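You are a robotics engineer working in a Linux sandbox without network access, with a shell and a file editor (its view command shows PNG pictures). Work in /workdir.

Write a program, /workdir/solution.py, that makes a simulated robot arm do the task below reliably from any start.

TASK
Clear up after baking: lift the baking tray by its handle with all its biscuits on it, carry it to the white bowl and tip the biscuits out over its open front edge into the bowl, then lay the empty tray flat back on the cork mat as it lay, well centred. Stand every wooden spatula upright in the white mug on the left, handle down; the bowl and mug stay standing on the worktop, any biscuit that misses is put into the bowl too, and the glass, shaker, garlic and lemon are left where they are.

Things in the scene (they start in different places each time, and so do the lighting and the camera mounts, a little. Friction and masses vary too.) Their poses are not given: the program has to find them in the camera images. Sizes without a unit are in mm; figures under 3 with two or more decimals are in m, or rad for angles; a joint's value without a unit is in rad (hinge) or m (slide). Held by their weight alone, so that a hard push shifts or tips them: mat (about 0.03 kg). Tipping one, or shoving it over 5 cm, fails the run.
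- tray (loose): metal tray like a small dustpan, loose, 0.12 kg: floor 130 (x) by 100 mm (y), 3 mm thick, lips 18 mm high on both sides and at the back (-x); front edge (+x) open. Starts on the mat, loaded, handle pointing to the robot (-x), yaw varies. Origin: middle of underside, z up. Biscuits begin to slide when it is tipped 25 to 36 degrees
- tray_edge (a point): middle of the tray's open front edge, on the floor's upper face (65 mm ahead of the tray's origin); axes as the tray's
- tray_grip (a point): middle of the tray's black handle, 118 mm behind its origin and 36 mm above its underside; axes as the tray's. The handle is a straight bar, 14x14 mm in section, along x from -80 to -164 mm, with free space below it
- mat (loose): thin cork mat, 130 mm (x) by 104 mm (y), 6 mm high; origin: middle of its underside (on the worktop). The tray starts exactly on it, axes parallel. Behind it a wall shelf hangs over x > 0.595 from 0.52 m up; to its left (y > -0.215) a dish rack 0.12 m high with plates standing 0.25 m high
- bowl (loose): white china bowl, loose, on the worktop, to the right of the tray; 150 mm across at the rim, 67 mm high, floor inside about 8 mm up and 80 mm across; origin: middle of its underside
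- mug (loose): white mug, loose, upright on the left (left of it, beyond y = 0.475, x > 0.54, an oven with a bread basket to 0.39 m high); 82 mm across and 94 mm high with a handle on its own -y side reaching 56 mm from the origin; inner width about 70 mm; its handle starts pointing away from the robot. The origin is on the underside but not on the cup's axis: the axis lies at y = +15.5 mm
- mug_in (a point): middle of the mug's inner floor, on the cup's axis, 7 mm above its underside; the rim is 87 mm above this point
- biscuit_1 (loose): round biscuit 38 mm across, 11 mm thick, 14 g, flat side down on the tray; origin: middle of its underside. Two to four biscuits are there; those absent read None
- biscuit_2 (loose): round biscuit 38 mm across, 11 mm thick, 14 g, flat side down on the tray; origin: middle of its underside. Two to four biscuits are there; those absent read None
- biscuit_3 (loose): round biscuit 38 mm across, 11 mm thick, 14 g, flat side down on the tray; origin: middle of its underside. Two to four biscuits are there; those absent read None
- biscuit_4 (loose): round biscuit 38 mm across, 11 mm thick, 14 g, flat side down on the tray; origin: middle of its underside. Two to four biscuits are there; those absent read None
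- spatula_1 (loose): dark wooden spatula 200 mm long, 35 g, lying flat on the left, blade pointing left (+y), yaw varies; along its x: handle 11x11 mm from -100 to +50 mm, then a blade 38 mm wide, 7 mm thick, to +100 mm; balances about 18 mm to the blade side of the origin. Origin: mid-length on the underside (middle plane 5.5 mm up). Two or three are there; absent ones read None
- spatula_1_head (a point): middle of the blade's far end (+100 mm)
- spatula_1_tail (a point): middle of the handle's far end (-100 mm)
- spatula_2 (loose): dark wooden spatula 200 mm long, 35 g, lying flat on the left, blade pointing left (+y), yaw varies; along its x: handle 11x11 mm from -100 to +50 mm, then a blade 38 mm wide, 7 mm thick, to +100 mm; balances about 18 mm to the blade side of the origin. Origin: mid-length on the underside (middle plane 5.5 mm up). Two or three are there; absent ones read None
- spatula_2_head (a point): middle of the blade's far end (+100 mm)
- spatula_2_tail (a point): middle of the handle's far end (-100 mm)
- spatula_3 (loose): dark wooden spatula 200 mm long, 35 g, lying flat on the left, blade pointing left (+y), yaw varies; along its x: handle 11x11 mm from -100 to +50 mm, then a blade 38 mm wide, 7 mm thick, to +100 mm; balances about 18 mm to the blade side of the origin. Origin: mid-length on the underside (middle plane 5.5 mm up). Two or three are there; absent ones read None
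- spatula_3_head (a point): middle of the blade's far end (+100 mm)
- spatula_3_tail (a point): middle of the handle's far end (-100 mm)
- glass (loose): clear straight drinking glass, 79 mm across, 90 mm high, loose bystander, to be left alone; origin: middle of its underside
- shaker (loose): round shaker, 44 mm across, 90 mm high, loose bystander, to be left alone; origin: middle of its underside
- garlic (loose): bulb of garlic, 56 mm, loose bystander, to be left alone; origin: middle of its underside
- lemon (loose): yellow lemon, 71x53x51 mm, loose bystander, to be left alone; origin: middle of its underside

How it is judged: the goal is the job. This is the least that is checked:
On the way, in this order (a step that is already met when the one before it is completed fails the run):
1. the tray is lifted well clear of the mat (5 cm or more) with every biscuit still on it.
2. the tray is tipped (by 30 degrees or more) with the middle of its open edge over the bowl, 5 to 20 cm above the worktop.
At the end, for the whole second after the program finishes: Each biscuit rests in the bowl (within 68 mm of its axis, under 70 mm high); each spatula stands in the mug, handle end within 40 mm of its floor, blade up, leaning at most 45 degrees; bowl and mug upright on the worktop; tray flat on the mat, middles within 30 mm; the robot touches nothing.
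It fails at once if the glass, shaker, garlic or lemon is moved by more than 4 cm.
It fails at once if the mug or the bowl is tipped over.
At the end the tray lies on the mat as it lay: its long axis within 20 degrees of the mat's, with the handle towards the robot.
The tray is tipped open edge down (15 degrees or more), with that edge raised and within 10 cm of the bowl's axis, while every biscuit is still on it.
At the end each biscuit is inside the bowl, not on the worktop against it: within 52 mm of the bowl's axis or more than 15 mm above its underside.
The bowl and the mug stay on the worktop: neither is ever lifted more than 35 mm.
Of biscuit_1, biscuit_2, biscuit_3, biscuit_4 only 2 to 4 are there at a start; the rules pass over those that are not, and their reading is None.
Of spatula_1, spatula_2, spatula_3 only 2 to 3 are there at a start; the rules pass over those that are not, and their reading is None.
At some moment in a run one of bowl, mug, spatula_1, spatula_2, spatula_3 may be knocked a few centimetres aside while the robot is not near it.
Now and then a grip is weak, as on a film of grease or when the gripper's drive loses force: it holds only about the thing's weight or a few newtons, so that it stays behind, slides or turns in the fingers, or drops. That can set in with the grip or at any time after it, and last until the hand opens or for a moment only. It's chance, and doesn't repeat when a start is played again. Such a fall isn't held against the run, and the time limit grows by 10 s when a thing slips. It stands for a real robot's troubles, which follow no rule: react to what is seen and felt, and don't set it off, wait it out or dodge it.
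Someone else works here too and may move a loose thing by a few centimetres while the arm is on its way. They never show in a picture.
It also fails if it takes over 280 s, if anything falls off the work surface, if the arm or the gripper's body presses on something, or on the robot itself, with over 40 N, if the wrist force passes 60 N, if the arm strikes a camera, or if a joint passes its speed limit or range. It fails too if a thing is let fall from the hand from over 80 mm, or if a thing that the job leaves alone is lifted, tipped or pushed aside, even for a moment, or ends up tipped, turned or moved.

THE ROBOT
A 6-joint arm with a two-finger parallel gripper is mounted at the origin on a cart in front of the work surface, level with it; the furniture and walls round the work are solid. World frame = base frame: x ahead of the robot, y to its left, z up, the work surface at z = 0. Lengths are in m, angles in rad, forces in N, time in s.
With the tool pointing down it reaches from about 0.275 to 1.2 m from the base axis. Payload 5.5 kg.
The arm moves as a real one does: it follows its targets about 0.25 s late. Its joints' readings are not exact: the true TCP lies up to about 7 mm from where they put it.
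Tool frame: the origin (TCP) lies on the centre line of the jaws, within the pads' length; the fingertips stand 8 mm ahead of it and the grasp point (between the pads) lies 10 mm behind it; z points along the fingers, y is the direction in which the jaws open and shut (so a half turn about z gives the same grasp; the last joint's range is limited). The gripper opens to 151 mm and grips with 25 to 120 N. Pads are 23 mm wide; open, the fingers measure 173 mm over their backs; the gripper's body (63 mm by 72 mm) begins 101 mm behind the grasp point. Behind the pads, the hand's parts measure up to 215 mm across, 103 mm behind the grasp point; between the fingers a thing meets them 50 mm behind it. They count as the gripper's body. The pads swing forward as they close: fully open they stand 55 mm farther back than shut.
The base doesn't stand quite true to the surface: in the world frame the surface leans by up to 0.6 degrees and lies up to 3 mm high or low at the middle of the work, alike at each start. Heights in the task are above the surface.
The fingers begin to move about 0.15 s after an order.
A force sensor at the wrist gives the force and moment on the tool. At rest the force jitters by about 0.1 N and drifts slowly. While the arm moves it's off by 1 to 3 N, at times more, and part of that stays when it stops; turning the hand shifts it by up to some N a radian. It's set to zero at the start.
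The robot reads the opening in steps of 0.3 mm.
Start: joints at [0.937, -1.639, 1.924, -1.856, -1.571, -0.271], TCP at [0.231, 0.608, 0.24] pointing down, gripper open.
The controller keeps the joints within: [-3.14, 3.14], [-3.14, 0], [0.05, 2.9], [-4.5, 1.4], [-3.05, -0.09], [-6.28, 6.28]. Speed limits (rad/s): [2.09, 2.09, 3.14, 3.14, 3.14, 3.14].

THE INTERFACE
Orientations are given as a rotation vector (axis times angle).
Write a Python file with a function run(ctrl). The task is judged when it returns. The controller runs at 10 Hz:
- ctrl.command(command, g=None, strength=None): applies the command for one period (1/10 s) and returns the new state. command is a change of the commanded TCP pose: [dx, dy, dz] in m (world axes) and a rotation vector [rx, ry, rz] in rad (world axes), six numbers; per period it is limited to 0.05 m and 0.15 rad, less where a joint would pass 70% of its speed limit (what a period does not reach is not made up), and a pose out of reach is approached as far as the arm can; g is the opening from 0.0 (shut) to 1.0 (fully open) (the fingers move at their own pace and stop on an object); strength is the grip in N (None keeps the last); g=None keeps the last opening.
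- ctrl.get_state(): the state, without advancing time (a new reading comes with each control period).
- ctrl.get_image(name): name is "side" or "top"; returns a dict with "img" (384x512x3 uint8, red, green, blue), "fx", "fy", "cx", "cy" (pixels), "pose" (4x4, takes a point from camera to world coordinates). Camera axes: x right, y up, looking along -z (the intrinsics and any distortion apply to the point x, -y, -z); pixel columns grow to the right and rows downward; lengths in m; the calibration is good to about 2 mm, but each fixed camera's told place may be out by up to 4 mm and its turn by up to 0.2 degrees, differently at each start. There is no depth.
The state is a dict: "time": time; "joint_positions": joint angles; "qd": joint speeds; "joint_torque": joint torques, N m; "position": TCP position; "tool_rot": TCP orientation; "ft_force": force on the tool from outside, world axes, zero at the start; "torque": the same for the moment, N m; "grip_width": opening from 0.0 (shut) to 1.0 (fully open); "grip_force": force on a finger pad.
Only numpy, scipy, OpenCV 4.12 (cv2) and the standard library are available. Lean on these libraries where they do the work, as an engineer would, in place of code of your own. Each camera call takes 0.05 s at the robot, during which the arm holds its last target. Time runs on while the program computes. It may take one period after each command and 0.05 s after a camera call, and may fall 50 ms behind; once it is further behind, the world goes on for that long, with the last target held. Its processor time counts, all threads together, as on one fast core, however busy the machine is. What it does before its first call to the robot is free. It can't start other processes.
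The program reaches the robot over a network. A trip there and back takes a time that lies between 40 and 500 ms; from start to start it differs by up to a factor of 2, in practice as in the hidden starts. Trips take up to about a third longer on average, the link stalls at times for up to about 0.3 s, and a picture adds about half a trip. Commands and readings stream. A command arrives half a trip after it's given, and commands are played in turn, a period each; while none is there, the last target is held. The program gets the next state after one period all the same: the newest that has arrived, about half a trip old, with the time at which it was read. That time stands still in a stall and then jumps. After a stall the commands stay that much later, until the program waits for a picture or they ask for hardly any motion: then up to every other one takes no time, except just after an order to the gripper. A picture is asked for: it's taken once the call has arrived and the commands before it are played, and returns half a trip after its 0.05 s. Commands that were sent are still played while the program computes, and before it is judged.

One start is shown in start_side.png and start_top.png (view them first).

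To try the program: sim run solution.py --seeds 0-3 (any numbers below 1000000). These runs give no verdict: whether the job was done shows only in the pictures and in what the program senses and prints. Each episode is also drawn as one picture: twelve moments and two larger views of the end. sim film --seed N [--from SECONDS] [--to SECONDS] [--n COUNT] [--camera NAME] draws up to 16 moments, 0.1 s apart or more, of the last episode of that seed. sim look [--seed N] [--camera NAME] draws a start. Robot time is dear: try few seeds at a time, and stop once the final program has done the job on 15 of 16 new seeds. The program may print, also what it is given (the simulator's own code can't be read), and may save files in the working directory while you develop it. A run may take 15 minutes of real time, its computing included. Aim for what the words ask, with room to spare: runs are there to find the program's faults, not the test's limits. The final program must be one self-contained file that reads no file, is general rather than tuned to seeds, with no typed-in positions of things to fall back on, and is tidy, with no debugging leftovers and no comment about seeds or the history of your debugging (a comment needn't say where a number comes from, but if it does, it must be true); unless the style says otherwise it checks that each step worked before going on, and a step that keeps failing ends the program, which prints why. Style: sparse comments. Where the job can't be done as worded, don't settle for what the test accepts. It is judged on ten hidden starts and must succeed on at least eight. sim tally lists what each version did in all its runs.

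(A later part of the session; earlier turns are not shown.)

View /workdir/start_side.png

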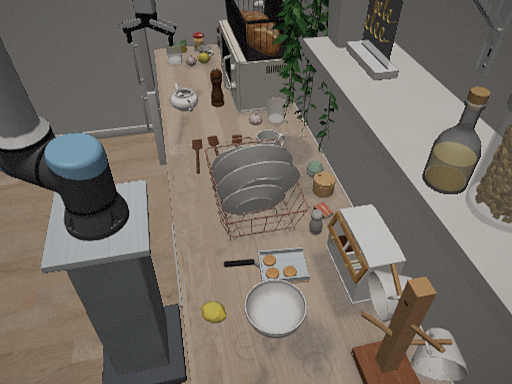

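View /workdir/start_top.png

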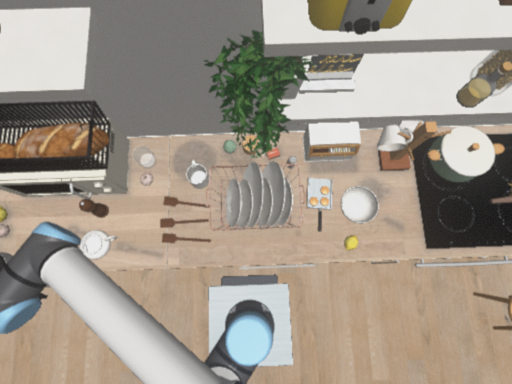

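```bash
cd /workdir; python3 -c "
from lg import *
n='data/run_1799221722643.pkl';fits(n,['TRAY','BISCUIT']);log,sh=load(n);show(log,18,20.5);show(log,73,75.6);show(log,88,90)
sheet(sh,range(12,len(sh)),(.44,-.38,.06),half=(72,56),sc=3)
n='data/run_1799221667189.pkl';fits(n,['TRAY','BISCUIT']);log,sh=load(n)
sheet(sh,range(14,len(sh)),(.44,-.38,.06),half=(72,56),sc=3,name='b.png')
n='data/run_1799221738807.pkl';fits(n,['TRAY','BISCUIT']);log,sh=load(n)
sheet(sh,range(12,len(sh)),(.44,-.38,.06),half=(72,56),sc=3,name='c.png')"
```

View /workdir/a.png

View /workdir/b.png

View /workdir/c.png

```text
0.0 img0 TRAY 1 (522,-302,6|-6.3,-0.0) -> (522,-301,6|-5.8,-0.0) 0.74
0.0 img0 TRAY 1 (522,-301,6|-5.8,-0.0) -> (526,-306,6|-5.2,-0.0) 0.65
0.0 img4 TRAY 2 (524,-303,6|-6.2,-0.0) -> (524,-303,6|-5.4,-0.0) 0.7
7.9 img6 TRAY 2 (524,-303,6|-5.4,-0.0) -> (524,-303,6|-5.6,-0.0) 0.66
13.7 img8 TRAY 2 (524,-303,35|-5.4,0.0) -> (525,-300,34|-5.4,0.0) 0.72
15.4 img10 TRAY 2 (525,-300,87|-5.4,0.0) -> (525,-300,87|-5.4,0.0) 0.7
18.3 img12 TRAY 2 (374,-384,88|-49.8,0.0) -> (368,-380,75|-49.8,0.0) 0.46
18.3 img12 TRAY 2 (350,-355,34|-49.8,33.0) -> (351,-362,43|-49.8,49.0) 0.31
20.2 img14 TRAY 2 (373,-384,85|-50.0,0.0) -> (372,-382,80|-50.0,0.0) 0.41
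20.2 img14 TRAY 2 (368,-378,69|-50.0,9.0) -> (370,-380,75|-50.0,11.7) 0.52
25.2 img16 TRAY 2 (578,-309,208|-5.9,11.7) -> (577,-302,201|-5.9,11.7) 0.13
25.2 img16 TRAY 2 (476,-299,107|-5.9,77.7) -> (466,-286,127|-5.9,76.3) 0.61
42.1 img18 TRAY 2 (463,-306,6|-6.5,-0.0) -> (462,-307,6|-6.9,-0.0) 0.75
42.1 img18 BISCUIT 1 (368,-408,0|0.0,-0.0) -> (371,-413,0|0.0,-0.0) 0.98
42.1 img18 BISCUIT 1 (374,-343,0|0.0,-0.0) -> (379,-344,0|0.0,-0.0) 0.95
42.1 img18 BISCUIT 1 (403,-382,0|0.0,-0.0) -> (407,-389,0|0.0,-0.0) 0.98
42.1 img18 BISCUIT 1 (374,-347,0|0.0,-0.0) -> (382,-346,0|0.0,-0.0) 0.96
67.1 img20 TRAY 2 (463,-309,6|-5.6,-0.0) -> (461,-311,6|-6.5,-0.0) 0.76
67.1 img20 BISCUIT 1 (374,-343,0|0.0,-0.0) -> (378,-343,0|0.0,-0.0) 0.95
67.1 img20 BISCUIT 1 (402,-382,0|0.0,-0.0) -> (407,-389,0|0.0,-0.0) 0.99
67.1 img20 BISCUIT 1 (374,-347,0|0.0,-0.0) -> (380,-347,0|0.0,-0.0) 0.97
81.3 img22 TRAY 2 (466,-318,6|-10.2,-0.0) -> (465,-320,6|-10.6,-0.0) 0.77
81.3 img22 BISCUIT 1 (374,-343,0|0.0,-0.0) -> (380,-343,0|0.0,-0.0) 0.95
81.3 img22 BISCUIT 1 (400,-384,0|0.0,-0.0) -> (407,-389,0|0.0,-0.0) 0.98
81.3 img22 BISCUIT 1 (374,-349,0|0.0,-0.0) -> (380,-347,0|0.0,-0.0) 0.97
81.3 img22 BISCUIT 1 (376,-345,0|0.0,-0.0) -> (380,-347,0|0.0,-0.0) 0.97
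18.07 [ 302.7 -304.6  116.6] [ 304.4 -304.2  116.3] [ 0.6  0.3 -1.5] [126.9 113.3  -1.9] 13.4 16 
18.18 [ 302.7 -304.6  116.6] [ 303.4 -304.3  116.3] [ 0.7  0.  -1.6] [124.2 107.4  -0.4] 13.4 16 
18.27 [ 302.7 -304.6  116.6] [ 303.1 -304.3  116.4] [ 1.   0.4 -1.5] [116.4  88.4   9.5] 13.4 16 
18.98 [ 304.  -305.3  119.1] [ 302.7 -304.4  116.4] [ 1.1  0.2 -1.4] [115.4  83.8  11. ] 13.4 14 
19.09 [ 305.2 -306.1  121.5] [ 302.8 -304.4  116.5] [ 1.1  0.4 -1.7] [121.5  90.4  10.3] 13.4 14 
19.19 [ 306.4 -306.8  124. ] [ 303.2 -304.7  117.3] [ 0.5  0.6 -1.8] [128.  109.   -0.3] 13.4 13 
19.27 [ 307.7 -307.6  126.5] [ 303.7 -305.   118.5] [ 0.5  0.6 -2.1] [123.7 108.9  -2.5] 13.4 13 
19.39 [ 307.7 -307.6  126.5] [ 304.8 -305.7  120.7] [ 0.2  0.7 -1.4] [123.3 109.1  -3. ] 13.4 13 
19.48 [ 307.7 -307.6  126.5] [ 305.8 -306.3  122.7] [ 0.4  0.5 -1.5] [119.8 106.   -2.5] 13.7 11 
19.59 [ 307.7 -307.6  126.5] [ 306.7 -306.9  124.5] [ 0.5  0.8 -1.4] [119.9 105.4  -2.6] 13.7 11 
19.69 [ 307.7 -307.6  126.5] [ 307.1 -307.2  125.5] [ 0.4  0.6 -1.5] [119.4 107.3  -3.6] 13.7 11 
19.77 [ 307.7 -307.6  126.5] [ 307.3 -307.3  125.8] [ 0.1  1.  -1.5] [117.2 104.9  -2.1] 13.7 10 
19.87 [ 307.7 -307.6  126.5] [ 307.5 -307.4  126.1] [ 0.3  0.7 -1.4] [116.  106.   -4.2] 13.7 9 
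19.99 [ 307.7 -307.6  126.5] [ 307.6 -307.4  126.3] [ 0.3  0.9 -1.3] [119.3 105.2  -2.6] 13.7 9 
20.07 [ 307.7 -307.6  126.5] [ 307.6 -307.4  126.3] [ 0.3  0.9 -1.3] [114.8 103.4  -2.6] 13.7 8 
20.19 [ 307.7 -307.6  126.5] [ 307.6 -307.5  126.3] [ 0.2  1.  -1.4] [114.3 102.9  -2.8] 13.7 7 
73.04 [ 399.7 -360.8   65. ] [ 393.6 -334.9  154.7] [1.5 1.2 0.3] [152.6  40.8   0.2] 60.1 0 
73.14 [ 401.5 -367.6   52.8] [ 395.  -339.6  132.3] [1.7 2.  0.6] [157.6  40.5   0.5] 60.1 0 
73.24 [ 402.7 -372.    44.9] [ 396.8 -345.8  109.7] [ 1.   2.4 -0.8] [161.8  39.3   0.7] 60.1 0 
73.33 [ 403.3 -374.1   41.2] [ 398.4 -352.3   91. ] [ 1.   1.7 -1.9] [158.4  40.3   0.8] 60.1 0 
73.44 [ 403.3 -374.1   41.2] [ 400.2 -359.7   72.8] [ 0.1 -1.3 -1.6] [155.4  39.3  -0.7] 60.1 0 
73.54 [ 403.3 -374.1   41.2] [ 401.4 -365.3   59.9] [ 0.5 -0.  -0.6] [154.4  40.2  -0.3] 60.1 0 
73.64 [ 403.3 -374.1   41.2] [ 402.2 -369.4   51.1] [ 0.7  0.5 -0. ] [154.6  40.4  -0.3] 60.1 0 
73.73 [ 403.3 -374.1   41.2] [ 402.7 -371.6   46.4] [ 0.4  0.8 -0.5] [154.6  40.6  -1. ] 60.1 0 
73.83 [ 403.3 -374.1   41.2] [ 403.  -372.8   43.7] [ 0.3  0.7 -0.1] [153.   40.9   0.2] 60.1 0 
73.94 [ 403.3 -374.1   41.2] [ 403.1 -373.5   42.4] [0.2 0.8 0.3] [153.   39.9  -1.2] 60.1 0 
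74.02 [ 403.3 -374.1   41.2] [ 403.2 -373.8   41.9] [ 0.1  0.8 -0.1] [153.1  39.9  -0.3] 60.1 0 
74.12 [ 403.7 -375.7   39.5] [ 403.2 -374.    41.5] [0.6 0.7 0.1] [153.2  40.3  -0.8] 60.1 0 
74.24 [ 404.5 -378.6   36.5] [ 403.3 -374.1   41.3] [0.4 0.9 0.5] [153.9  40.4  -0.1] 60.1 0 
74.33 [ 405.3 -381.5   33.5] [ 403.5 -374.7   40.7] [0.  1.3 0.4] [164.9  42.9   0.8] 60.1 0 
74.44 [ 406.  -384.4   30.5] [ 403.9 -376.2   39. ] [-0.1  2.5  2.4] [178.3  25.1  11.9] 60.1 1 
74.54 [ 406.8 -387.3   27.4] [ 404.7 -378.8   37.3] [-0.5  1.6  8.7] [ 28.5   9.6 -13.8] 60.1 4 
74.63 [ 406.  -384.4   30.5] [ 405.6 -381.7   35.4] [0.9 0.3 9.6] [-20.6 -40.4   1. ] 60.1 4 
74.74 [ 404.5 -378.6   36.5] [ 406.2 -384.1   32.4] [ 0.9 -0.1  7.3] [ 12.7 -43.1   9.2] 60.1 3 
74.80 [ 403.3 -374.1   41.2] [ 406.5 -384.9   31.8] [ 1.5 -0.9  6.6] [  0.7 -42.9   8.1] 60.1 3 
74.80 [ 403.3 -374.1   41.2] [ 406.5 -384.9   31.8] [ 1.5 -0.9  6.6] [  0.7 -42.9   8.1] 60.1 3 
75.04 [ 403.3 -374.1   41.2] [ 404.9 -379.4   36.3] [0.4 4.1 4.2] [157.   -9.4  24.5] 60.1 3 
75.14 [ 403.3 -374.1   41.2] [ 404.1 -376.9   38.6] [ 0.4 -0.1  0.1] [152.5  38.1   0.4] 60.1 0 
75.24 [ 403.3 -374.1   41.2] [ 403.7 -375.4   40. ] [ 0.5  0.3 -0. ] [154.   40.9  -1.2] 60.1 0 
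75.33 [ 403.3 -374.1   41.2] [ 403.5 -374.7   40.6] [ 0.7  0.4 -0.4] [152.6  39.2  -0. ] 60.1 0 
75.42 [ 402.6 -371.7   45.5] [ 403.4 -374.4   40.9] [ 0.5  0.1 -0.1] [151.9  39.7   0. ] 60.1 0 
75.54 [ 401.4 -367.    54. ] [ 403.3 -374.2   41.2] [ 0.6  0.5 -0.1] [152.9  38.9  -0.8] 60.1 0 
88.00 [ 380.4 -343.    41. ] [ 380.6 -344.1   42.6] [-15.6  14.5  49.5] [730.1 592.3  63.4] 60.1 25 
88.08 [ 380.4 -343.    41. ] [ 380.6 -344.1   42.6] [-15.8  14.6  49.5] [730.3 592.7  63.5] 60.1 25 
88.17 [ 380.4 -343.    41. ] [ 380.6 -344.1   42.6] [-15.6  14.7  49.4] [729.1 592.7  62.9] 60.1 25 
88.28 [ 380.4 -343.    41. ] [ 380.6 -344.1   42.6] [-15.7  14.6  49.5] [730.5 592.7  62.7] 60.1 25 
88.29 [ 380.4 -343.    41. ] [ 380.6 -344.1   42.6] [-15.6  14.7  49.5] [729.7 592.2  63.6] 60.1 25 
88.47 [ 380.4 -343.    41. ] [ 380.6 -344.1   42.6] [-15.7  14.7  49.4] [730.3 592.5  63. ] 60.1 25 
88.59 [ 380.4 -343.    41. ] [ 380.6 -344.1   42.6] [-15.6  14.8  49.3] [729.4 592.9  63.1] 60.1 25 
88.70 [ 380.4 -343.    41. ] [ 380.6 -344.1   42.6] [-15.6  14.7  49.5] [730.  593.   63.3] 60.1 25 
88.80 [ 380.4 -343.    41. ] [ 380.6 -344.1   42.6] [-15.6  14.6  49.4] [730.4 592.   63.7] 60.1 25 
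88.89 [ 380.4 -343.    41. ] [ 380.6 -344.1   42.6] [-15.7  14.7  49.4] [730.8 592.9  63.2] 60.1 25 
88.99 [ 380.3 -342.8   40.7] [ 380.6 -344.1   42.6] [-15.6  14.7  49.6] [731.  593.   62.8] 60.1 25 
89.10 [ 380.3 -342.6   40.4] [ 380.6 -344.1   42.6] [-15.7  14.7  49.6] [731.9 594.   62.9] 60.1 25 
89.19 [ 380.2 -342.4   40. ] [ 380.6 -344.    42.5] [-16.   14.9  51.1] [745.6 603.8  64.5] 60.1 26 
89.29 [ 380.1 -342.2   39.7] [ 380.6 -344.    42.5] [-16.6  15.5  54.1] [776.7 625.1  66.5] 60.1 27 
0.0 img0 TRAY 1 (498,-310,6|-2.3,-0.0) -> (499,-309,6|-1.8,-0.0) 0.7
0.0 img0 TRAY 1 (499,-309,6|-1.8,-0.0) -> (503,-301,6|-1.2,-0.0) 0.77
0.0 img4 TRAY 2 (498,-305,6|-1.8,-0.0) -> (501,-306,6|-1.4,-0.0) 0.75
7.7 img6 TRAY 2 (501,-306,6|-1.4,-0.0) -> (501,-306,6|-1.3,-0.0) 0.73
13.6 img8 TRAY 2 (501,-306,35|-1.4,0.0) -> (503,-302,33|-1.4,0.0) 0.78
15.4 img10 TRAY 2 (503,-302,87|-1.4,0.0) -> (502,-302,86|-1.4,0.0) 0.77
18.5 img12 TRAY 2 (352,-386,88|-49.8,0.0) -> (348,-383,87|-49.8,0.0) 0.57
18.5 img12 TRAY 2 (353,-388,93|-49.8,-3.0) -> (348,-383,87|-49.8,1.8) 0.58
20.4 img14 TRAY 2 (363,-340,88|-50.0,0.0) -> (362,-339,88|-50.0,0.0) 0.61
20.4 img14 TRAY 2 (363,-340,88|-50.0,0.0) -> (362,-339,87|-50.0,1.8) 0.62
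27.1 img16 TRAY 2 (375,-355,125|-50.0,46.0) -> (378,-359,122|-50.0,46.0) 0.58
27.1 img16 TRAY 2 (368,-347,120|-50.0,52.0) -> (377,-359,122|-50.0,47.5) 0.59
29.9 img18 TRAY 2 (362,-340,98|-50.0,0.2) -> (354,-332,83|-50.0,0.2) 0.5
29.9 img18 TRAY 2 (349,-325,61|-50.0,21.2) -> (355,-329,76|-50.0,11.5) 0.66
30.8 img20 TRAY 2 (355,-329,76|-50.0,11.3) -> (355,-329,76|-50.0,11.3) 0.67
35.6 img22 TRAY 2 (553,-304,209|-1.5,11.3) -> (551,-307,206|-1.5,11.3) 0.15
35.6 img22 TRAY 2 (448,-301,122|-1.4,77.3) -> (451,-302,135|-1.4,71.7) 0.7
52.3 img24 TRAY 2 (543,-304,6|-3.4,-0.0) -> (541,-306,6|-3.5,-0.0) 0.73
0.0 img0 TRAY 1 (517,-299,6|-3.2,-0.0) -> (516,-299,6|-3.5,-0.0) 0.77
0.0 img0 TRAY 1 (516,-299,6|-3.5,-0.0) -> (517,-295,6|-2.4,-0.0) 0.79
0.0 img4 TRAY 2 (517,-296,6|-2.9,-0.0) -> (516,-298,6|-2.5,-0.0) 0.78
8.0 img6 TRAY 2 (516,-298,6|-2.5,-0.0) -> (516,-298,6|-2.6,-0.0) 0.78
14.1 img8 TRAY 2 (516,-298,35|-2.5,0.0) -> (517,-294,32|-2.5,0.0) 0.76
15.9 img10 TRAY 2 (517,-294,87|-2.5,0.0) -> (517,-294,88|-2.5,0.0) 0.77
19.0 img12 TRAY 2 (356,-387,88|-49.9,0.0) -> (353,-386,85|-49.9,0.0) 0.64
25.8 img14 TRAY 2 (369,-403,125|-50.0,46.0) -> (366,-405,118|-50.0,46.0) 0.33
25.8 img14 TRAY 2 (350,-381,86|-50.0,67.0) -> (362,-390,106|-50.0,56.0) 0.49
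26.8 img16 TRAY 2 (361,-390,106|-50.0,56.0) -> (361,-394,112|-50.0,56.0) 0.54
26.8 img16 TRAY 2 (350,-376,102|-50.0,65.0) -> (360,-393,113|-50.0,56.7) 0.55
31.6 img18 TRAY 2 (578,-300,210|-3.1,10.0) -> (575,-310,200|-3.1,10.0) 0.16
31.6 img18 TRAY 2 (467,-294,120|-3.0,79.0) -> (466,-293,137|-3.0,72.2) 0.69
48.1 img20 TRAY 2 (495,-296,6|-3.4,-0.0) -> (494,-297,6|-2.7,-0.0) 0.8
48.1 img20 BISCUIT 1 (635,-595,0|0.0,-0.0) -> (623,-591,0|0.0,-0.0) 0.44
53.7 img22 TRAY 2 (494,-297,6|-2.7,-0.0) -> (495,-296,6|-2.5,-0.0) 0.79
60.1 img24 TRAY 2 (494,-297,35|-2.7,0.0) -> (495,-293,33|-2.7,0.0) 0.78
62.0 img26 TRAY 2 (495,-293,87|-2.7,0.0) -> (496,-293,87|-2.7,0.0) 0.76
65.3 img28 TRAY 2 (515,-298,31|-3.3,0.0) -> (515,-298,29|-3.3,0.0) 0.78
74.9 img30 TRAY 2 (514,-295,6|-3.4,-0.0) -> (514,-298,6|-3.6,-0.0) 0.76
```

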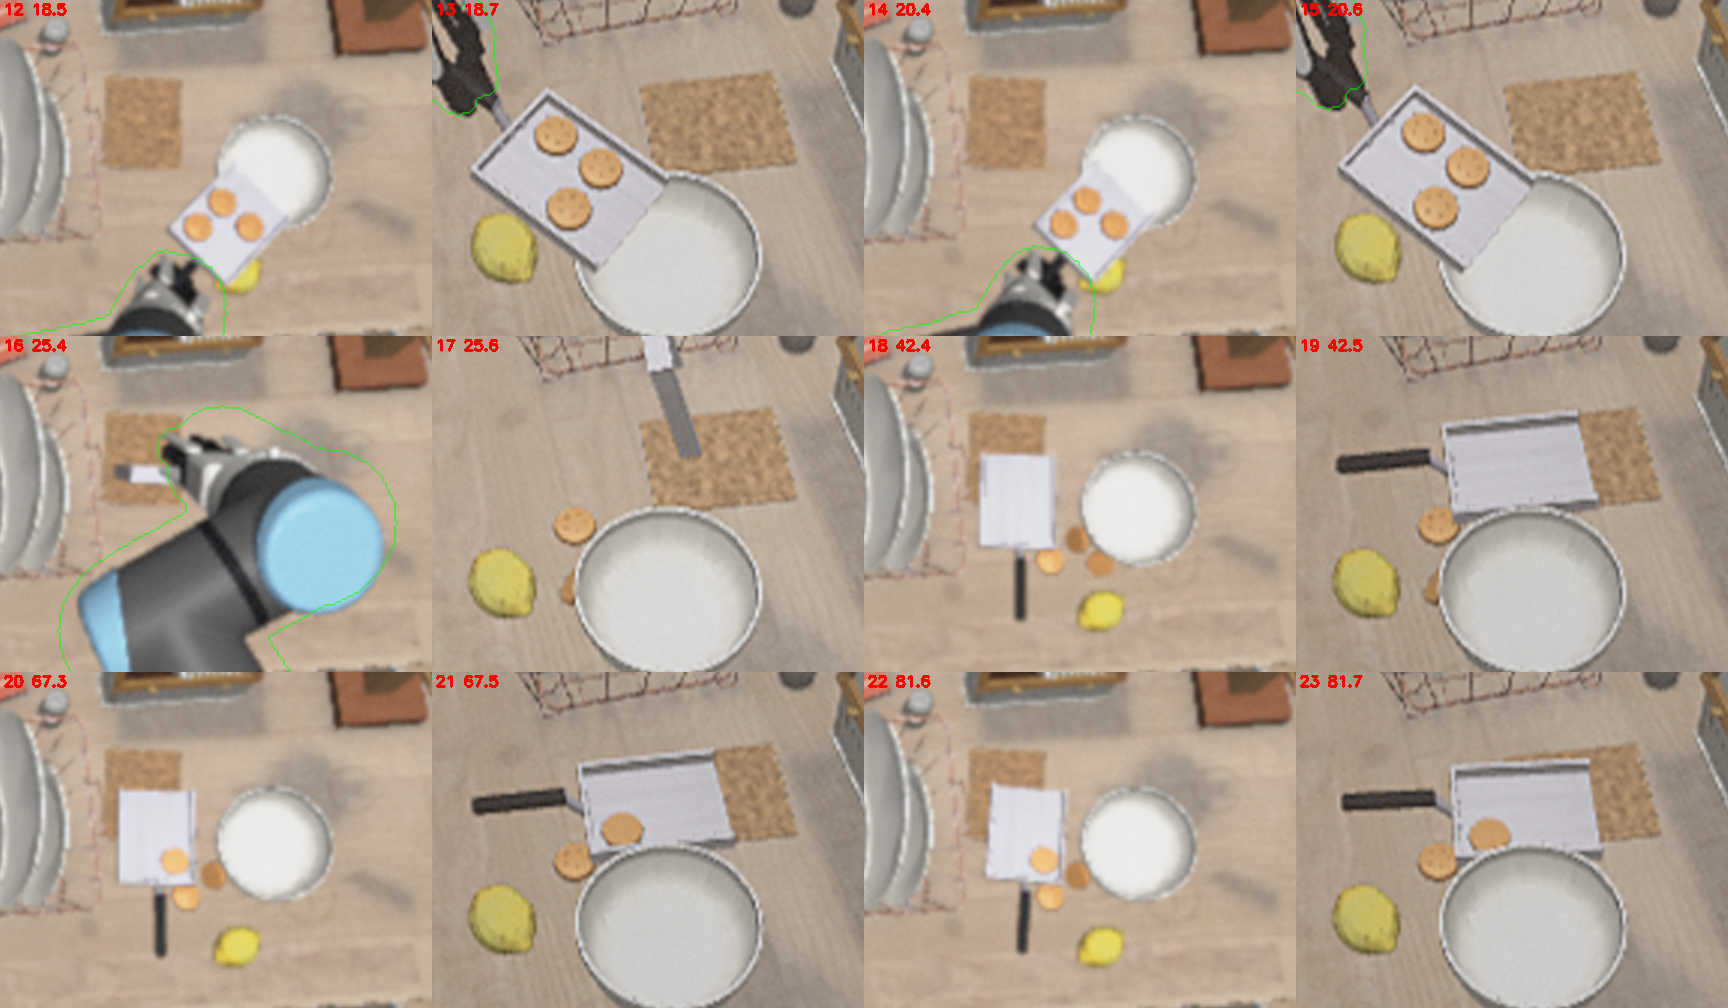

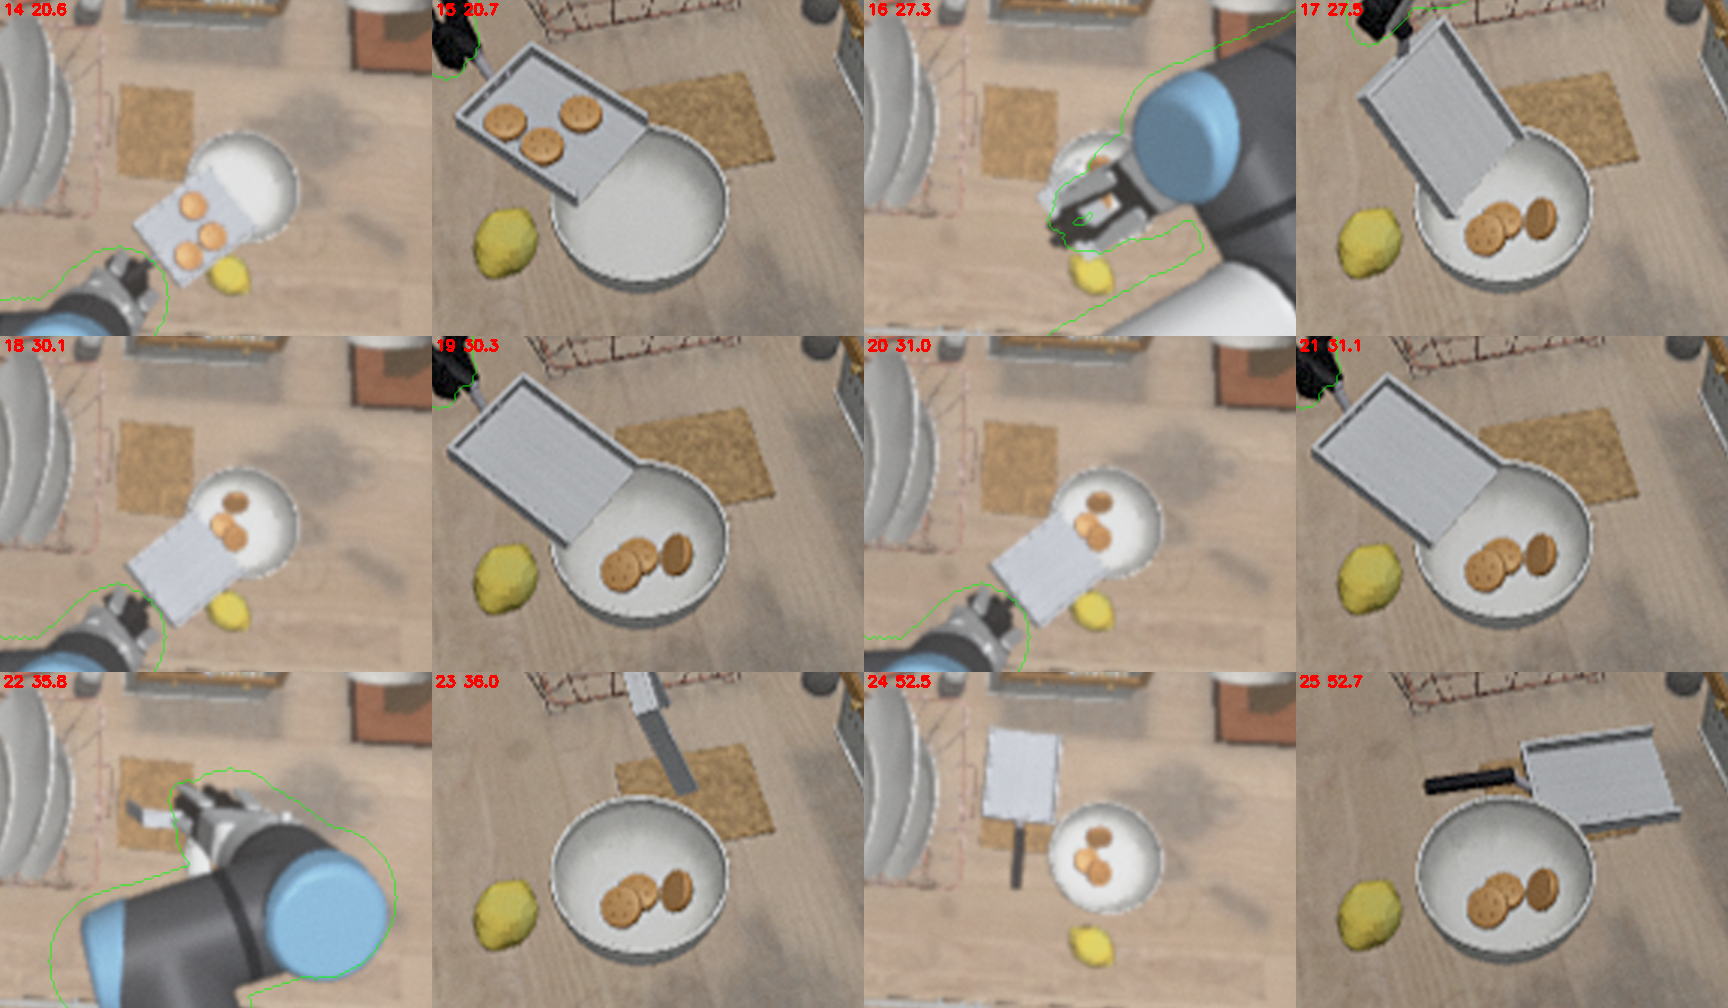

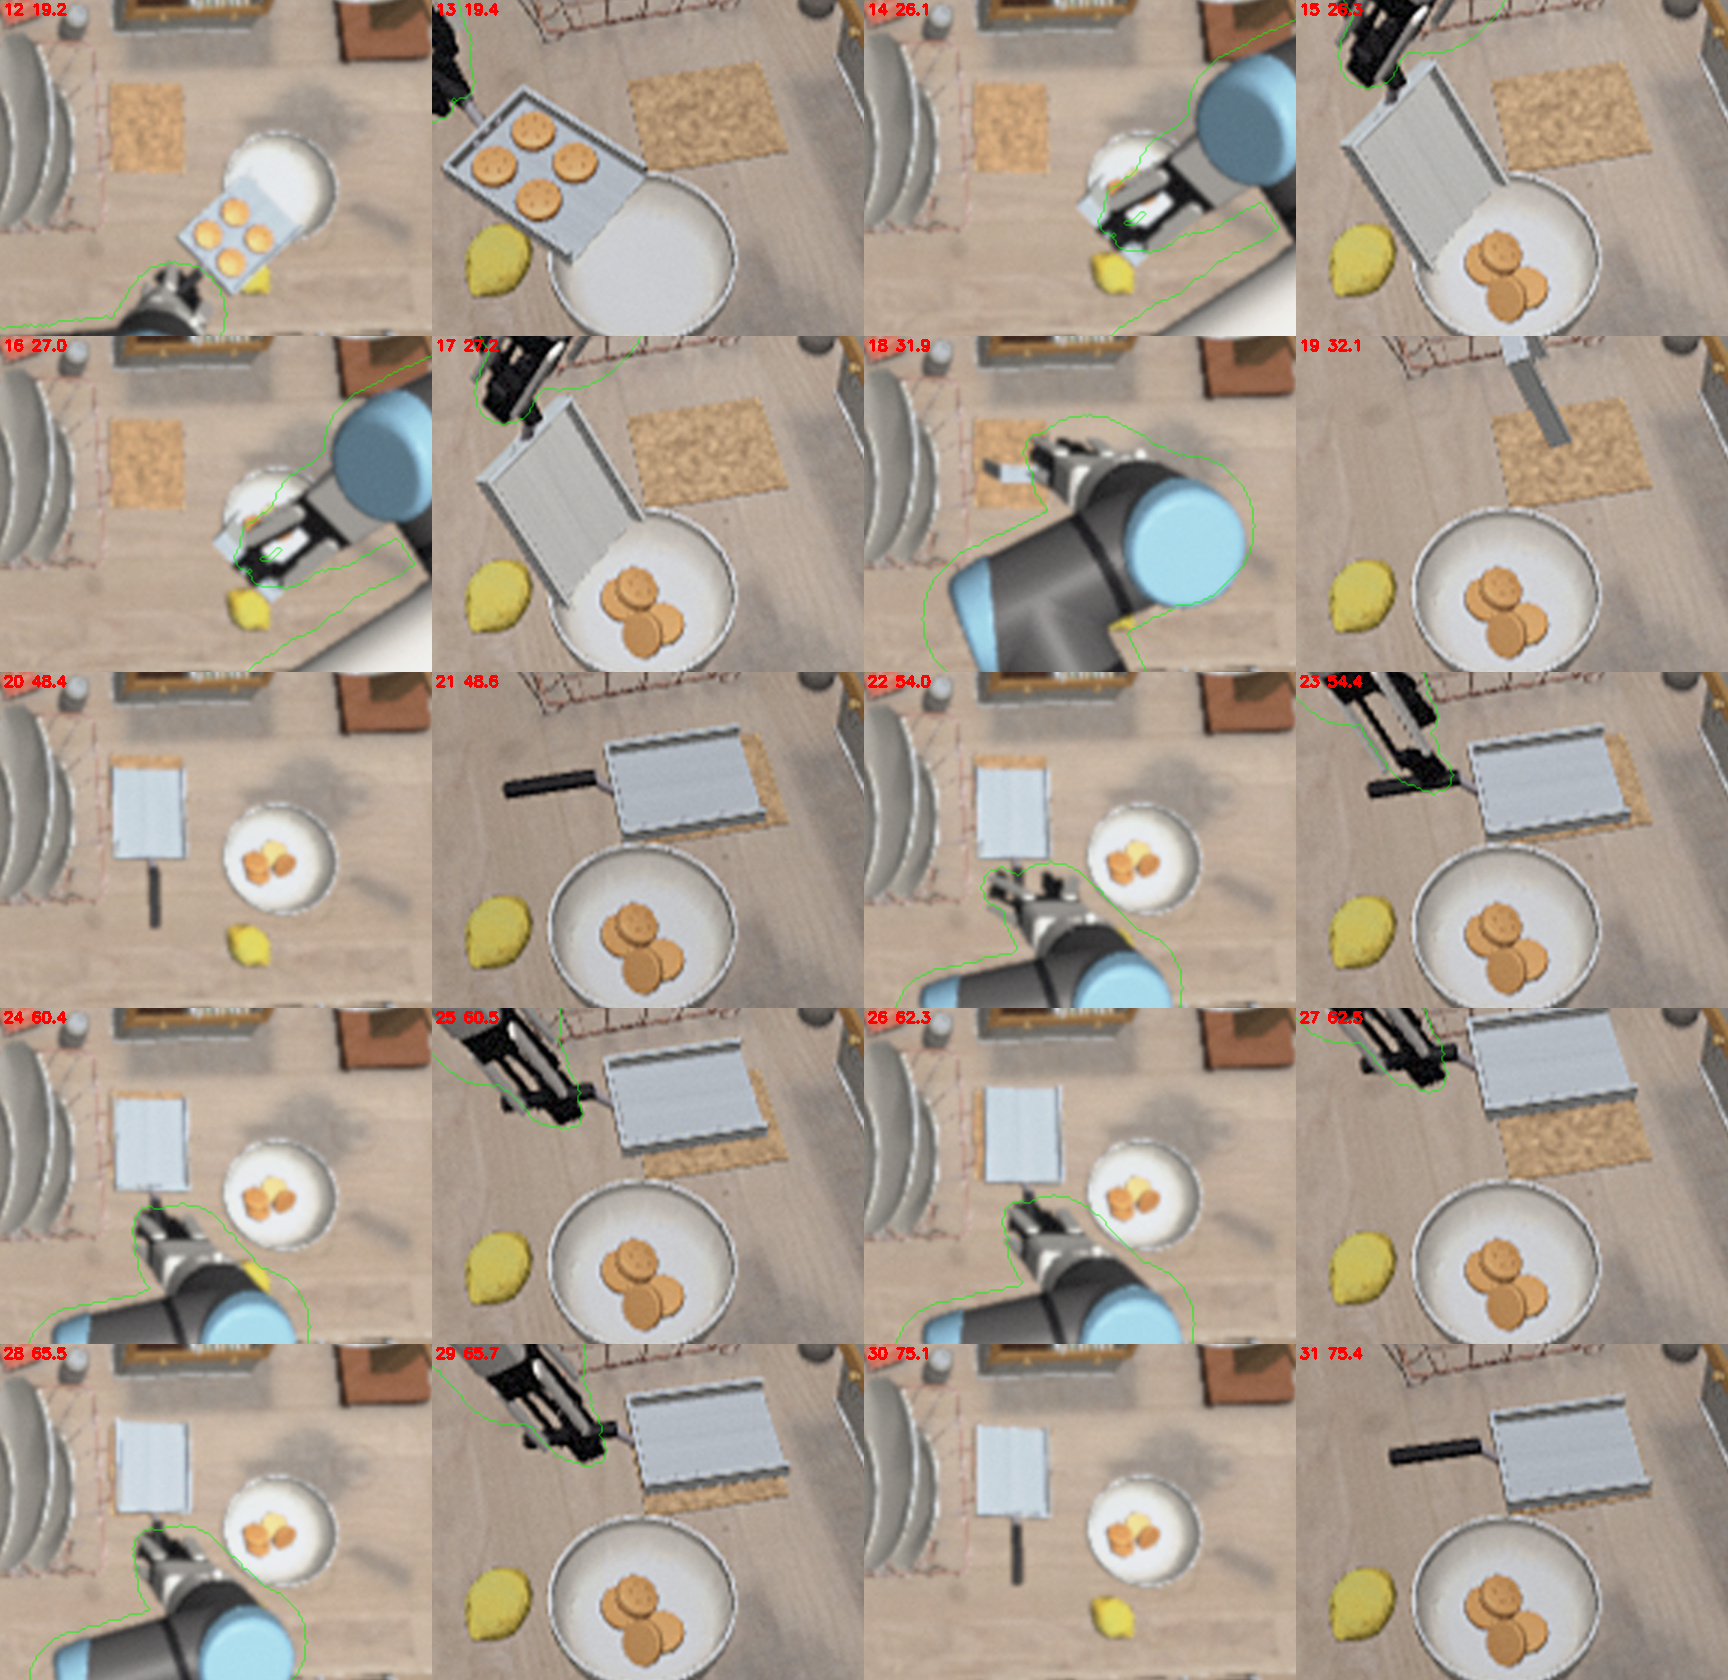

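```bash
cd /workdir; python3 - <<'E'
from ed import *
edit(("""        # The controller dropped part of a command: carry on from where the arm is.
        self.target = self.measured()
        return False
""","""        if np.linalg.norm(self.force) < 8:
            # The controller dropped part of a command: carry on from where the arm is.
            self.target = self.measured()
        return False
"""),
("for back in trail[:-9:-2]:","for back in trail[:-13:-2]:"),
("""        if not (near and self.move(waypoints[-1], speed=0.02, turn_rate=0.3, limit=25)):""","""        if not (near and self.move(waypoints[-1], speed=0.01, turn_rate=0.3)):"""),
("            ((0.27, 0.53, 0)","            ((0.59, -0.72, 0), (0.8, -0.56, 0.36)),  # mug tree\n            ((0.27, 0.53, 0)"),
("            if score > 0.45 and all(","            if score > 0.62 and gap_to_boxes(T[:3, 3], KEEP_OUT) > 0 and all("),
("BOWL_SHAPE = np.vstack([ring(0.075, 0.067), ring(0.066, 0.035), ring(0.045, 0)])",
 "TRAY_SHAPE = np.vstack([grid(np.linspace(-0.065, 0.065, 14), np.linspace(-0.051, 0.051, 11), [0.002]),\n"
 "                        grid(np.linspace(-0.065, 0.065, 14), (-0.051, 0.051), [0.018]),\n"
 "                        grid([-0.065], np.linspace(-0.051, 0.051, 11), [0.018]),\n"
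 "                        grid(np.linspace(-0.164, -0.07, 10), (-0.007, 0.007), [0.04])])\n"
 "BOWL_SHAPE = np.vstack([ring(0.075, 0.067), ring(0.072, 0.05), ring(0.066, 0.035), ring(0.057, 0.018), ring(0.045, 0)])"),
("arm.move(shifted(touch, 0.018 * Z), speed=0.12, limit=8)","arm.move(shifted(touch, 0.018 * Z), speed=0.06, limit=6)"),
)
between("class Biscuits","class Spatulas",'''class Biscuits(Cell):
    EDGE = np.array([0.065, 0, 0])
    HANDLE, STRENGTH = 0.014, 90
    CARRY_HEIGHT = 0.088
    PARK = hand_pose((0.38, 0.2, 0.33), 0, 0)
    GATE = hand_pose((0.38, -0.3, 0.33), 0, 0)

    def __init__(self, arm):
        super().__init__(arm)
        top, side = self.look()
        tray, score = find_tray([top], level=True)
        if score < 0.4:
            raise Failure("the tray cannot be seen")
        bowl = find_round([top], BOWL, BOWL_ZONE, "bowl")
        differences = [fit([side], TRAY, tray, (0.016, 0.016, 0, 0.05))[0][:3, 3] - tray[:3, 3],
                       fit([side], BOWL, pose(bowl), (0.016, 0.016))[0][:3, 3] - bowl]
        self.align_cameras(np.mean(differences, 0), (0.5, 0.4, 0))
        self.tray = shifted(tray, self.offsets[0])
        self.mat = at_height(self.tray, 0)
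        self.bowl = self.lemon = self.pinch = self.empty_moment = None
        self.untouched = True

    def finish(self):
        arm = self.arm
        for _ in range(10):
            top, _ = views = self.look()
            self.locate(views)
            cover = biscuit_cover(top, self.tray)
            loaded = len(cover) > 3
            strays = [] if self.untouched else find_strays(views, self.tray, self.bowl, self.mat)
            served = np.count_nonzero(top.at(top.warm, self.bowl + disc(0.05, 0.005) + 0.02 * Z) > 0.2) > 15
            level = self.tray[2, 2] > np.cos(8 * DEG) and self.tray[2, 3] < 0.02
            offset = apart(self.tray[:3, 3], self.mat[:3, 3])
            in_place = level and offset < 0.012 and angle_between(self.tray, self.mat) < 7 * DEG
            if in_place and not loaded and not strays:
                if not served:
                    raise Failure("no biscuits can be seen in the bowl")
                self.note(f"biscuits in the bowl, tray on the mat ({offset * 1000:.0f} mm off centre)")
                return
            arm.set_jaws(0.05)
            arm.travel(self.PARK, self.GATE)
            wanted = [stray for stray in strays if level and (in_place or self.on_mat(stray))]
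            if not self.fetch_strays(wanted, strays, cover, to_bowl=served):
                if in_place and strays and not loaded:
                    raise Failure("a stray biscuit is out of reach")
                self.handle_tray(pour=loaded and level and (served or in_place or not strays))
            arm.travel(at_height(arm.target, max(0.12, arm.target[2, 3])), self.GATE, self.PARK)
        raise Failure("the biscuits and the tray could not be put in place")

    def locate(self, views):
        """Find the things on this side, with the tray out of the hand."""
        self.bowl = find_round(views, BOWL, BOWL_ZONE, "bowl")
        self.lemon = find_lemon(views[0])
        tray, score = find_tray([views[0], views[1].without(self.bowl + BOWL_SHAPE)], level=True)
        if score < 0.6:
            tray, score = max((tray, score + 0.05), find_tray(views), key=lambda found: found[1])
        if score < 0.35:
            raise Failure("the tray cannot be seen")
        self.tray = tray
        self.locate_mat(views)

    def locate_mat(self, views):
        views = [view.without(apply(self.tray, PAN_SHAPE), self.bowl + BOWL_SHAPE) for view in views]
        guesses = [shifted(self.mat, offset) for offset in disc(0.05, 0.005)]
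        guess = guesses[np.argmax(scorer(views, MAT, self.mat, 2.5)(np.array(guesses)))]
        mat, score = fit(views, MAT, guess, (0.008, 0.008, 0, 0.2))
        if score > 0.62:
            self.mat = mat

    def locate_held(self, views):
        """Measure how the tray sits in the hand; True if it has not slipped."""
        hand = self.arm.measured()
        expected = hand @ self.hold

        def swung(pitch, slide=0.0):
            return expected @ pose(self.pinch, 0, pitch) @ pose(slide * X - self.pinch)

        tray, score = fit(views, TRAY, expected, (0.01, 0.01, 0.01))
        slipped = False
        if score < 0.62:
            guesses = [swung(pitch, slide) for pitch in np.arange(-45, 85, 3) * DEG for slide in (0, 0.015, 0.03, 0.045)]
            turned, better = max((fit(views, TRAY, guess, (0.012, 0.012, 0.012, 0, 0.2))
                                  for guess in (swung(9 * DEG), best_filled(views, guesses, TRAY_FILL))),
                                 key=lambda found: found[1])
            slipped = better > score + 0.08
            if slipped:
                tray, score = turned, better
        self.tray, self.hold = tray, np.linalg.inv(hand) @ tray
        return score > 0.3 and not slipped and not self.arm.empty()

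    def on_mat(self, point):
        return gap_to_boxes(apply(np.linalg.inv(self.mat), point), [MAT_SHAPE[[0, -1]]]) < 0.018

    def plan_grasp(self):
        options = []
        for tilt, along in itertools.product(np.array([24, 15, 35, 5, 45, -5, -20, -35]) * DEG, (-0.11, -0.128, -0.145)):
            pinch = np.array([along, 0, 0.036])
            for depth, opening in (0.01, 0.05), (0.01, 0.036), (0.004, 0.036), (0.004, 0.026):
                grasp = self.tray @ hand_pose(pinch, 0, tilt) @ pose(depth * Z)
                grasp = at_height(grasp, max(grasp[2, 3], 0.022))
                room = min(clearance(grasp, opening), hand_gap(grasp, opening, self.lemon) - 0.008)
                if room > 0.002 and grasp[2, 2] < -0.6:
                    gap = min(hand_gap(grasp, opening, self.bowl + BOWL_SHAPE), room, 0.008)
                    liking = 0.04 * along + 0.1 * opening + 0.2 * depth - 0.008 * abs(tilt - 24 * DEG)
                    options.append((gap + liking, grasp, opening, pinch))
        if not options:
            raise Failure("the tray's handle is out of reach")
        return max(options, key=lambda option: option[0])[1:]

    def grasp_tray(self):
        arm = self.arm
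        grasp, opening, self.pinch = self.plan_grasp()
        arm.travel(shifted(grasp, 0.06 * Z))
        views = self.look()
        tray, score = fit(views, TRAY, self.tray, (0.012, 0.012, 0, 0.1))
        if score < 0.35 or apart(apply(tray, self.pinch), apply(self.tray, self.pinch)) > 0.007:
            self.note("the tray has been moved")
            return False
        if self.untouched:
            self.mat = at_height(self.tray, 0)
            self.bowl = find_round(views, BOWL, BOWL_ZONE, "bowl")
            grasp, opening, self.pinch = self.plan_grasp()
        self.untouched = False
        arm.set_jaws(opening)
        if not (arm.move(shifted(grasp, 0.035 * Z), speed=0.08, limit=6) and arm.move(grasp, speed=0.02, limit=4)):
            self.note("the fingers met something above the handle")
            return False
        self.hold, self.empty_moment = np.linalg.inv(grasp) @ self.tray, arm.jaw_moment
        if arm.grip(self.HANDLE, self.STRENGTH):
            return True
        self.note(f"poor grip on the tray: {arm.opening * 1000:.0f} mm, {arm.state['grip_force']:.0f} N")
        arm.jaws(opening)
        return False

    def carry(self, *trays, speed=0.15, turn_rate=0.6, steady=True):
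        """Move the tray through the poses; stop if it drops or, on a steady move, the load changes."""
        arm, moment = self.arm, self.arm.jaw_moment
        changes = [0.0]

        def trouble():
            changes.append(abs(arm.jaw_moment - moment) * steady)
            return arm.empty() or min(changes[-2:]) > 0.17

        return arm.move(*map(self.hand_for, trays), speed=speed, turn_rate=turn_rate, limit=10, stop=trouble)

    def handle_tray(self, pour):
        if not self.grasp_tray():
            return
        if self.lift_tray() and (not pour or self.pour()) and self.bring_to_mat():
            self.lay_tray()
        else:
            self.rescue_tray()
        self.arm.jaws(0.034)
        self.arm.travel(shifted(self.arm.target, 0.06 * Z), speed=0.12)

    def clear_of_bowl(self, tray):
        """The sideways shift that takes the tray out from under the bowl's rim."""
        local = apply(np.linalg.inv(tray), self.bowl)
        away = (apply(tray, np.clip(local, PAN_SHAPE.min(0), PAN_SHAPE.max(0))) - self.bowl) * (1, 1, 0)
        gap = np.linalg.norm(away) + 1e-6
        return away / gap * np.clip(0.08 - gap, 0, 0.03)

    def lift_tray(self):
        arm, level = self.arm, self.tray[2, 2] > 0.98
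        aside = self.clear_of_bowl(self.tray) * (self.tray[2, 3] < 0.02)
        lifts = 0.007 * Z, aside + 0.012 * Z, aside + 0.03 * Z
        arm.move(*(shifted(arm.target, lift) for lift in lifts), speed=0.06, limit=25)
        if not self.locate_held(self.look()) or (level and abs(arm.jaw_moment - self.empty_moment) < 0.14):
            return False
        rise = self.CARRY_HEIGHT - apply(self.tray, PAN_SHAPE)[:, 2].min()
        return self.carry(shifted(self.tray, rise * Z)) and self.check_carry()

    def check_carry(self):
        views = self.look()
        if not self.locate_held(views):
            return False
        self.bowl = find_round([view.without(apply(self.tray, PAN_SHAPE)) for view in views], BOWL, BOWL_ZONE, "bowl")
        self.locate_mat(views)
        return True

    def pour_pose(self, yaw, degrees, back=0.026):
        height = np.interp(degrees, (0, 25), (self.CARRY_HEIGHT, 0.078))
        return pose(self.bowl, yaw) @ pose((-back, 0, height), 0, degrees * DEG) @ pose(-self.EDGE)

    def rests_on_bowl(self):
        edge = apply(self.tray, self.EDGE)
        propped = edge[2] > 0.045 and apart(apply(self.tray, PAN_FLOOR), self.bowl).min() < 0.075
        return not self.arm.empty() and (propped or apart(edge, self.bowl) < 0.055)

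    def pour(self):
        """Tip the tray out over the bowl; True if it is then level again and firmly held."""
        # Swinging the tray round its handle keeps it over the mat and the bowl, away from the lemon.
        yaw = max(np.array([-50, -60, -40, -30, -15, 0]) * DEG, key=lambda yaw: min(
            0.02, *(clearance(self.hand_for(self.pour_pose(yaw, a)), self.HANDLE) for a in (0, 48))))
        for _ in range(3):
            hold = self.hold
            arrived = self.carry(self.pour_pose(yaw, 0))
            firm = self.check_carry()
            if not firm or (arrived and np.linalg.norm(self.tray[:3, 3] - self.pour_pose(yaw, 0)[:3, 3]) < 0.008):
                break
        back = 0.026
        if not firm:
            if not self.rests_on_bowl():
                return False
            self.note("the tray has sagged onto the bowl: tipping it from there")
            self.hold, back = hold, 0.008
        for angles, rate in ((0, 10, 20), 0.4), ((25, 30, 35, 40, 46), 0.14):
            if not self.carry(*(self.pour_pose(yaw, a, back) for a in angles), turn_rate=rate, steady=False):
                return False
        self.arm.wait(0.5)
        self.note("tray tipped")
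        if not (self.locate_held(self.look()) and firm):
            return False
        levelling = [shifted(self.pour_pose(yaw, a), 0.01 * Z) for a in (35, 20, 0)]
        return self.carry(*levelling, steady=False) and self.check_carry()

    def bring_to_mat(self):
        over = shifted(self.mat, self.clear_of_bowl(self.mat))
        return (self.carry(at_height(over, self.CARRY_HEIGHT), steady=self.tray[2, 2] > 0.995)
                and self.carry(at_height(over, 0.03), speed=0.08) and self.locate_held(self.look()))

    def lay_tray(self):
        above = at_height(self.mat, MAT_HEIGHT + 0.008)
        self.arm.move(self.hand_for(shifted(above, self.clear_of_bowl(above))), self.hand_for(above), speed=0.04, limit=8)
        self.arm.feel(-Z, 0.018, 0.008, 2)

    def rescue_tray(self):
        """Set down a tray that has slipped: open edge first, then the handle."""
        arm = self.arm
        self.note("the tray has slipped")
        arm.wait(0.4)
        self.locate_held(self.look())
        if arm.empty():
            return
        edge = apply(self.tray, self.EDGE)
        if edge[2] < 0.045 and not self.rests_on_bowl():
            place = pose((edge[0], edge[1], MAT_HEIGHT), yaw_of(self.tray)) @ pose(-self.EDGE)
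        else:
            place = at_height(shifted(self.mat, self.clear_of_bowl(self.mat)), MAT_HEIGHT)
            over = hand_pose(apply(place, -0.03 * X), yaw_of(place), 30 * DEG)
            height = 0.09 + np.linalg.norm(self.pinch - self.EDGE)
            arm.move(at_height(arm.target, height), at_height(over, height), speed=0.1, turn_rate=0.5, stop=arm.empty)
            arm.wait(0.3)
            self.locate_held(self.look())
            if arm.empty():
                return
        hand = arm.target
        pads = apply(hand, -0.01 * Z)
        arc = [shifted(hand, apply(place @ pose(self.EDGE, 0, pitch), self.pinch - self.EDGE) - pads + 0.003 * Z)
               for pitch in np.linspace(np.clip(pitch_of(self.tray), 0, 60 * DEG), 0, 8)]
        arm.set_jaws(0, 25)
        arm.move(at_height(arc[0], max(hand[2, 3], arc[0][2, 3])), shifted(arc[0], 0.02 * Z), speed=0.08, limit=10)
        arm.move(*arc, speed=0.05, limit=18)

    def plan_fetch(self, stray, strays):
        others = [other + ring(0.019, 0.008, 12) for other in strays if other is not stray]
        others = np.vstack(others + [self.bowl + BOWL_SHAPE, self.lemon, apply(self.tray, TRAY_SHAPE)])
        floor = MAT_HEIGHT * self.on_mat(stray)
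        options = []
        for yaw, tilt in itertools.product(np.arange(-90, 90, 15) * DEG, np.array([0, 15, -15, 30, -30, 42, -42]) * DEG):
            grasp = hand_pose(stray + (floor + tip_depth(tilt)) * Z, yaw, tilt)
            poses = grasp, shifted(grasp, 0.015 * Z), grasp @ pose(-0.04 * Z), grasp @ pose(-0.08 * Z)
            for opening in 0.06, 0.05:
                gap = min(0.008, *(hand_gap(T, opening, others) for T in poses))
                if gap > 0.001 and min(clearance(grasp, opening), clearance(grasp @ pose(-0.12 * Z), opening)) > 0.005:
                    options.append((gap + 0.2 * opening - 0.003 * abs(tilt) - 0.0005 * abs(yaw), grasp, opening, stray))
        return max(options, key=lambda option: option[0], default=None)

    def fetch_strays(self, wanted, strays, cover, to_bowl):
        """Put biscuits into the bowl, or back on a tray that has yet to be tipped. False if none could be tried."""
        arm, tried = self.arm, False
        while plans := [plan for stray in wanted if (plan := self.plan_fetch(stray, strays))]:
            _, grasp, opening, stray = max(plans, key=lambda plan: plan[0])
            wanted, strays = ([other for other in group if other is not stray] for group in (wanted, strays))
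            tried = True
            self.note("fetching a stray biscuit")
            approach, near = grasp @ pose(-0.12 * Z), shifted(grasp @ pose(-0.015 * Z), 0.01 * Z)
            arm.set_jaws(opening)
            arm.travel(approach)
            if not arm.move(near, speed=0.05, limit=5) or self.pick_from_worktop(grasp, opening, 0.038, 25) is None:
                arm.travel(near, approach, speed=0.1)
                break
            if to_bowl:
                drop = self.bowl + 0.07 * Z
            else:
                spots = apply(self.tray, grid(np.linspace(-0.038, 0.025, 8), np.linspace(-0.026, 0.026, 3), [0.036]))
                drop = spots[np.argmax(cdist(spots, cover).min(1))] if len(cover) else spots[0]
                cover = np.vstack([cover, drop + ring(0.015, -0.028, 8)])
            release = hand_pose(drop, 0, 15 * DEG)
            arm.move(near, approach, at_height(release, 0.13), release, speed=0.15, limit=8, stop=arm.empty)
            arm.jaws(0.046)
            arm.travel(at_height(arm.target, 0.13))
        return tried


''')
E
sed -i 's/s.w+=(.0003 if st\[.grip_force.\]>25 else .00008)\/.151/s.w+=(.0009 if st["grip_force"]>40 else .0004 if st["grip_force"]>15 else .00008)\/.151/; s/if s.phase==1 and s.n%5==0 and s.n<40/if s.phase==1 and s.n in(10,20,40)/' inj.py
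. ./mk.sh
mk ta.py tray weak "st['position'][2]>.045"; mk tb.py tray weak "True"; mk tc.py tray weak "st['position'][2]>.11"; mk sa.py spat weak "st['position'][2]>.05"; sed -i 's/^WEAK=4/WEAK=0.4/' sa.py
(sim run ta.py --seeds 4 > oa 2>&1 & sim run tb.py --seeds 5 > ob 2>&1 & sim run tc.py --seeds 6 >oc 2>&1 & sim run sa.py --seeds 8 > od 2>&1; wait); cat oa ob oc od
```

```text
seed 4: stopped at 35.21 s: the arm or the gripper's body pressed on something with over 40 N (gripper body on dish_rack_c0) (35.21 s, 1.05 s of it while the program computed)
  peaks (forces smoothed over 0.04 s; joint_speed as a share of its limit): {'wrist_N': 44.91, 'joint_speed': 0.39}
  printed:
    INJECT weak 13.9 [ 0.419 -0.293  0.05 ]
       w 12.85 27.6
     16.1 s: the tray has slipped
       w 13.69 8.6
       w 13.97 3.3
    data/run_1799221955061.pkl
seed 4 drawn, picture: /workdir/pics/film_47_4.png
1 run
seed 5: ran (83.82 s, 2.1 s of it while the program computed)
  peaks (forces smoothed over 0.04 s; joint_speed as a share of its limit): {'wrist_N': 33.19, 'joint_speed': 0.39}; upsets: ['spatula_3 knocked at 50.3 s']
  printed:
    INJECT weak 13.1 [ 0.411 -0.294  0.033]
       w 13.13 21.6
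     14.7 s: the tray has slipped
       w 13.97 2.6
       w 13.97 3.4
     35.6 s: poor grip on the tray: 14 mm, 9 N
     64.2 s: tray tipped
     81.8 s: biscuits in the bowl, tray on the mat (0 mm off centre)
    data/run_1799222137147.pkl
seed 5 drawn, picture: /workdir/pics/film_46_5.png
1 run
seed 6: stopped at 252.17 s: the simulation became unstable (a violent blow, or parts too light or too tightly fitted) (252.17 s, 2.62 s of it while the program computed)
  peaks (forces smoothed over 0.04 s; joint_speed as a share of its limit): {'wrist_N': 59.74, 'joint_speed': 0.39}; upsets: ['bowl knocked at 18.1 s']
  printed:
    INJECT weak 15.7 [ 0.395 -0.304  0.111]
       w 13.13 21.7
       w 13.69 9.5
     18.4 s: the tray has slipped
       w 13.97 1.2
     33.7 s: fetching a stray biscuit
     45.8 s: poor grip: 0 mm, 0 N
     82.7 s: fetching a stray biscuit
     99.3 s: fetching a stray biscuit
    106.8 s: the fingers did not find the worktop where it should be
    117.0 s: fetching a stray biscuit
    134.0 s: fetching a stray biscuit
    141.7 s: the fingers did not find the worktop where it should be
    151.7 s: fetching a stray biscuit
    167.4 s: fetching a stray biscuit
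    178.4 s: poor grip: 2 mm, 29 N
    189.2 s: fetching a stray biscuit
    205.5 s: fetching a stray biscuit
    217.3 s: poor grip: 30 mm, 24 N
    227.9 s: fetching a stray biscuit
    243.7 s: fetching a stray biscuit
    data/run_1799222413672.pkl
seed 6 drawn, picture: /workdir/pics/film_48_6.png
1 run
seed 8: ran (70.52 s, 1.52 s of it while the program computed)
  peaks (forces smoothed over 0.04 s; joint_speed as a share of its limit): {'wrist_N': 17.66, 'joint_speed': 0.24}; upsets: ['spatula_3 knocked at 15.2 s']
  printed:
    INJECT weak 14.5 [0.412 0.271 0.056]
       w 8.66 19.6
       w 9.78 10.7
       w 10.34 6.3
     68.5 s: 2 spatulas stand in the mug
    data/run_1799222056665.pkl
seed 8 drawn, picture: /workdir/pics/film_49_8.png
1 run
```

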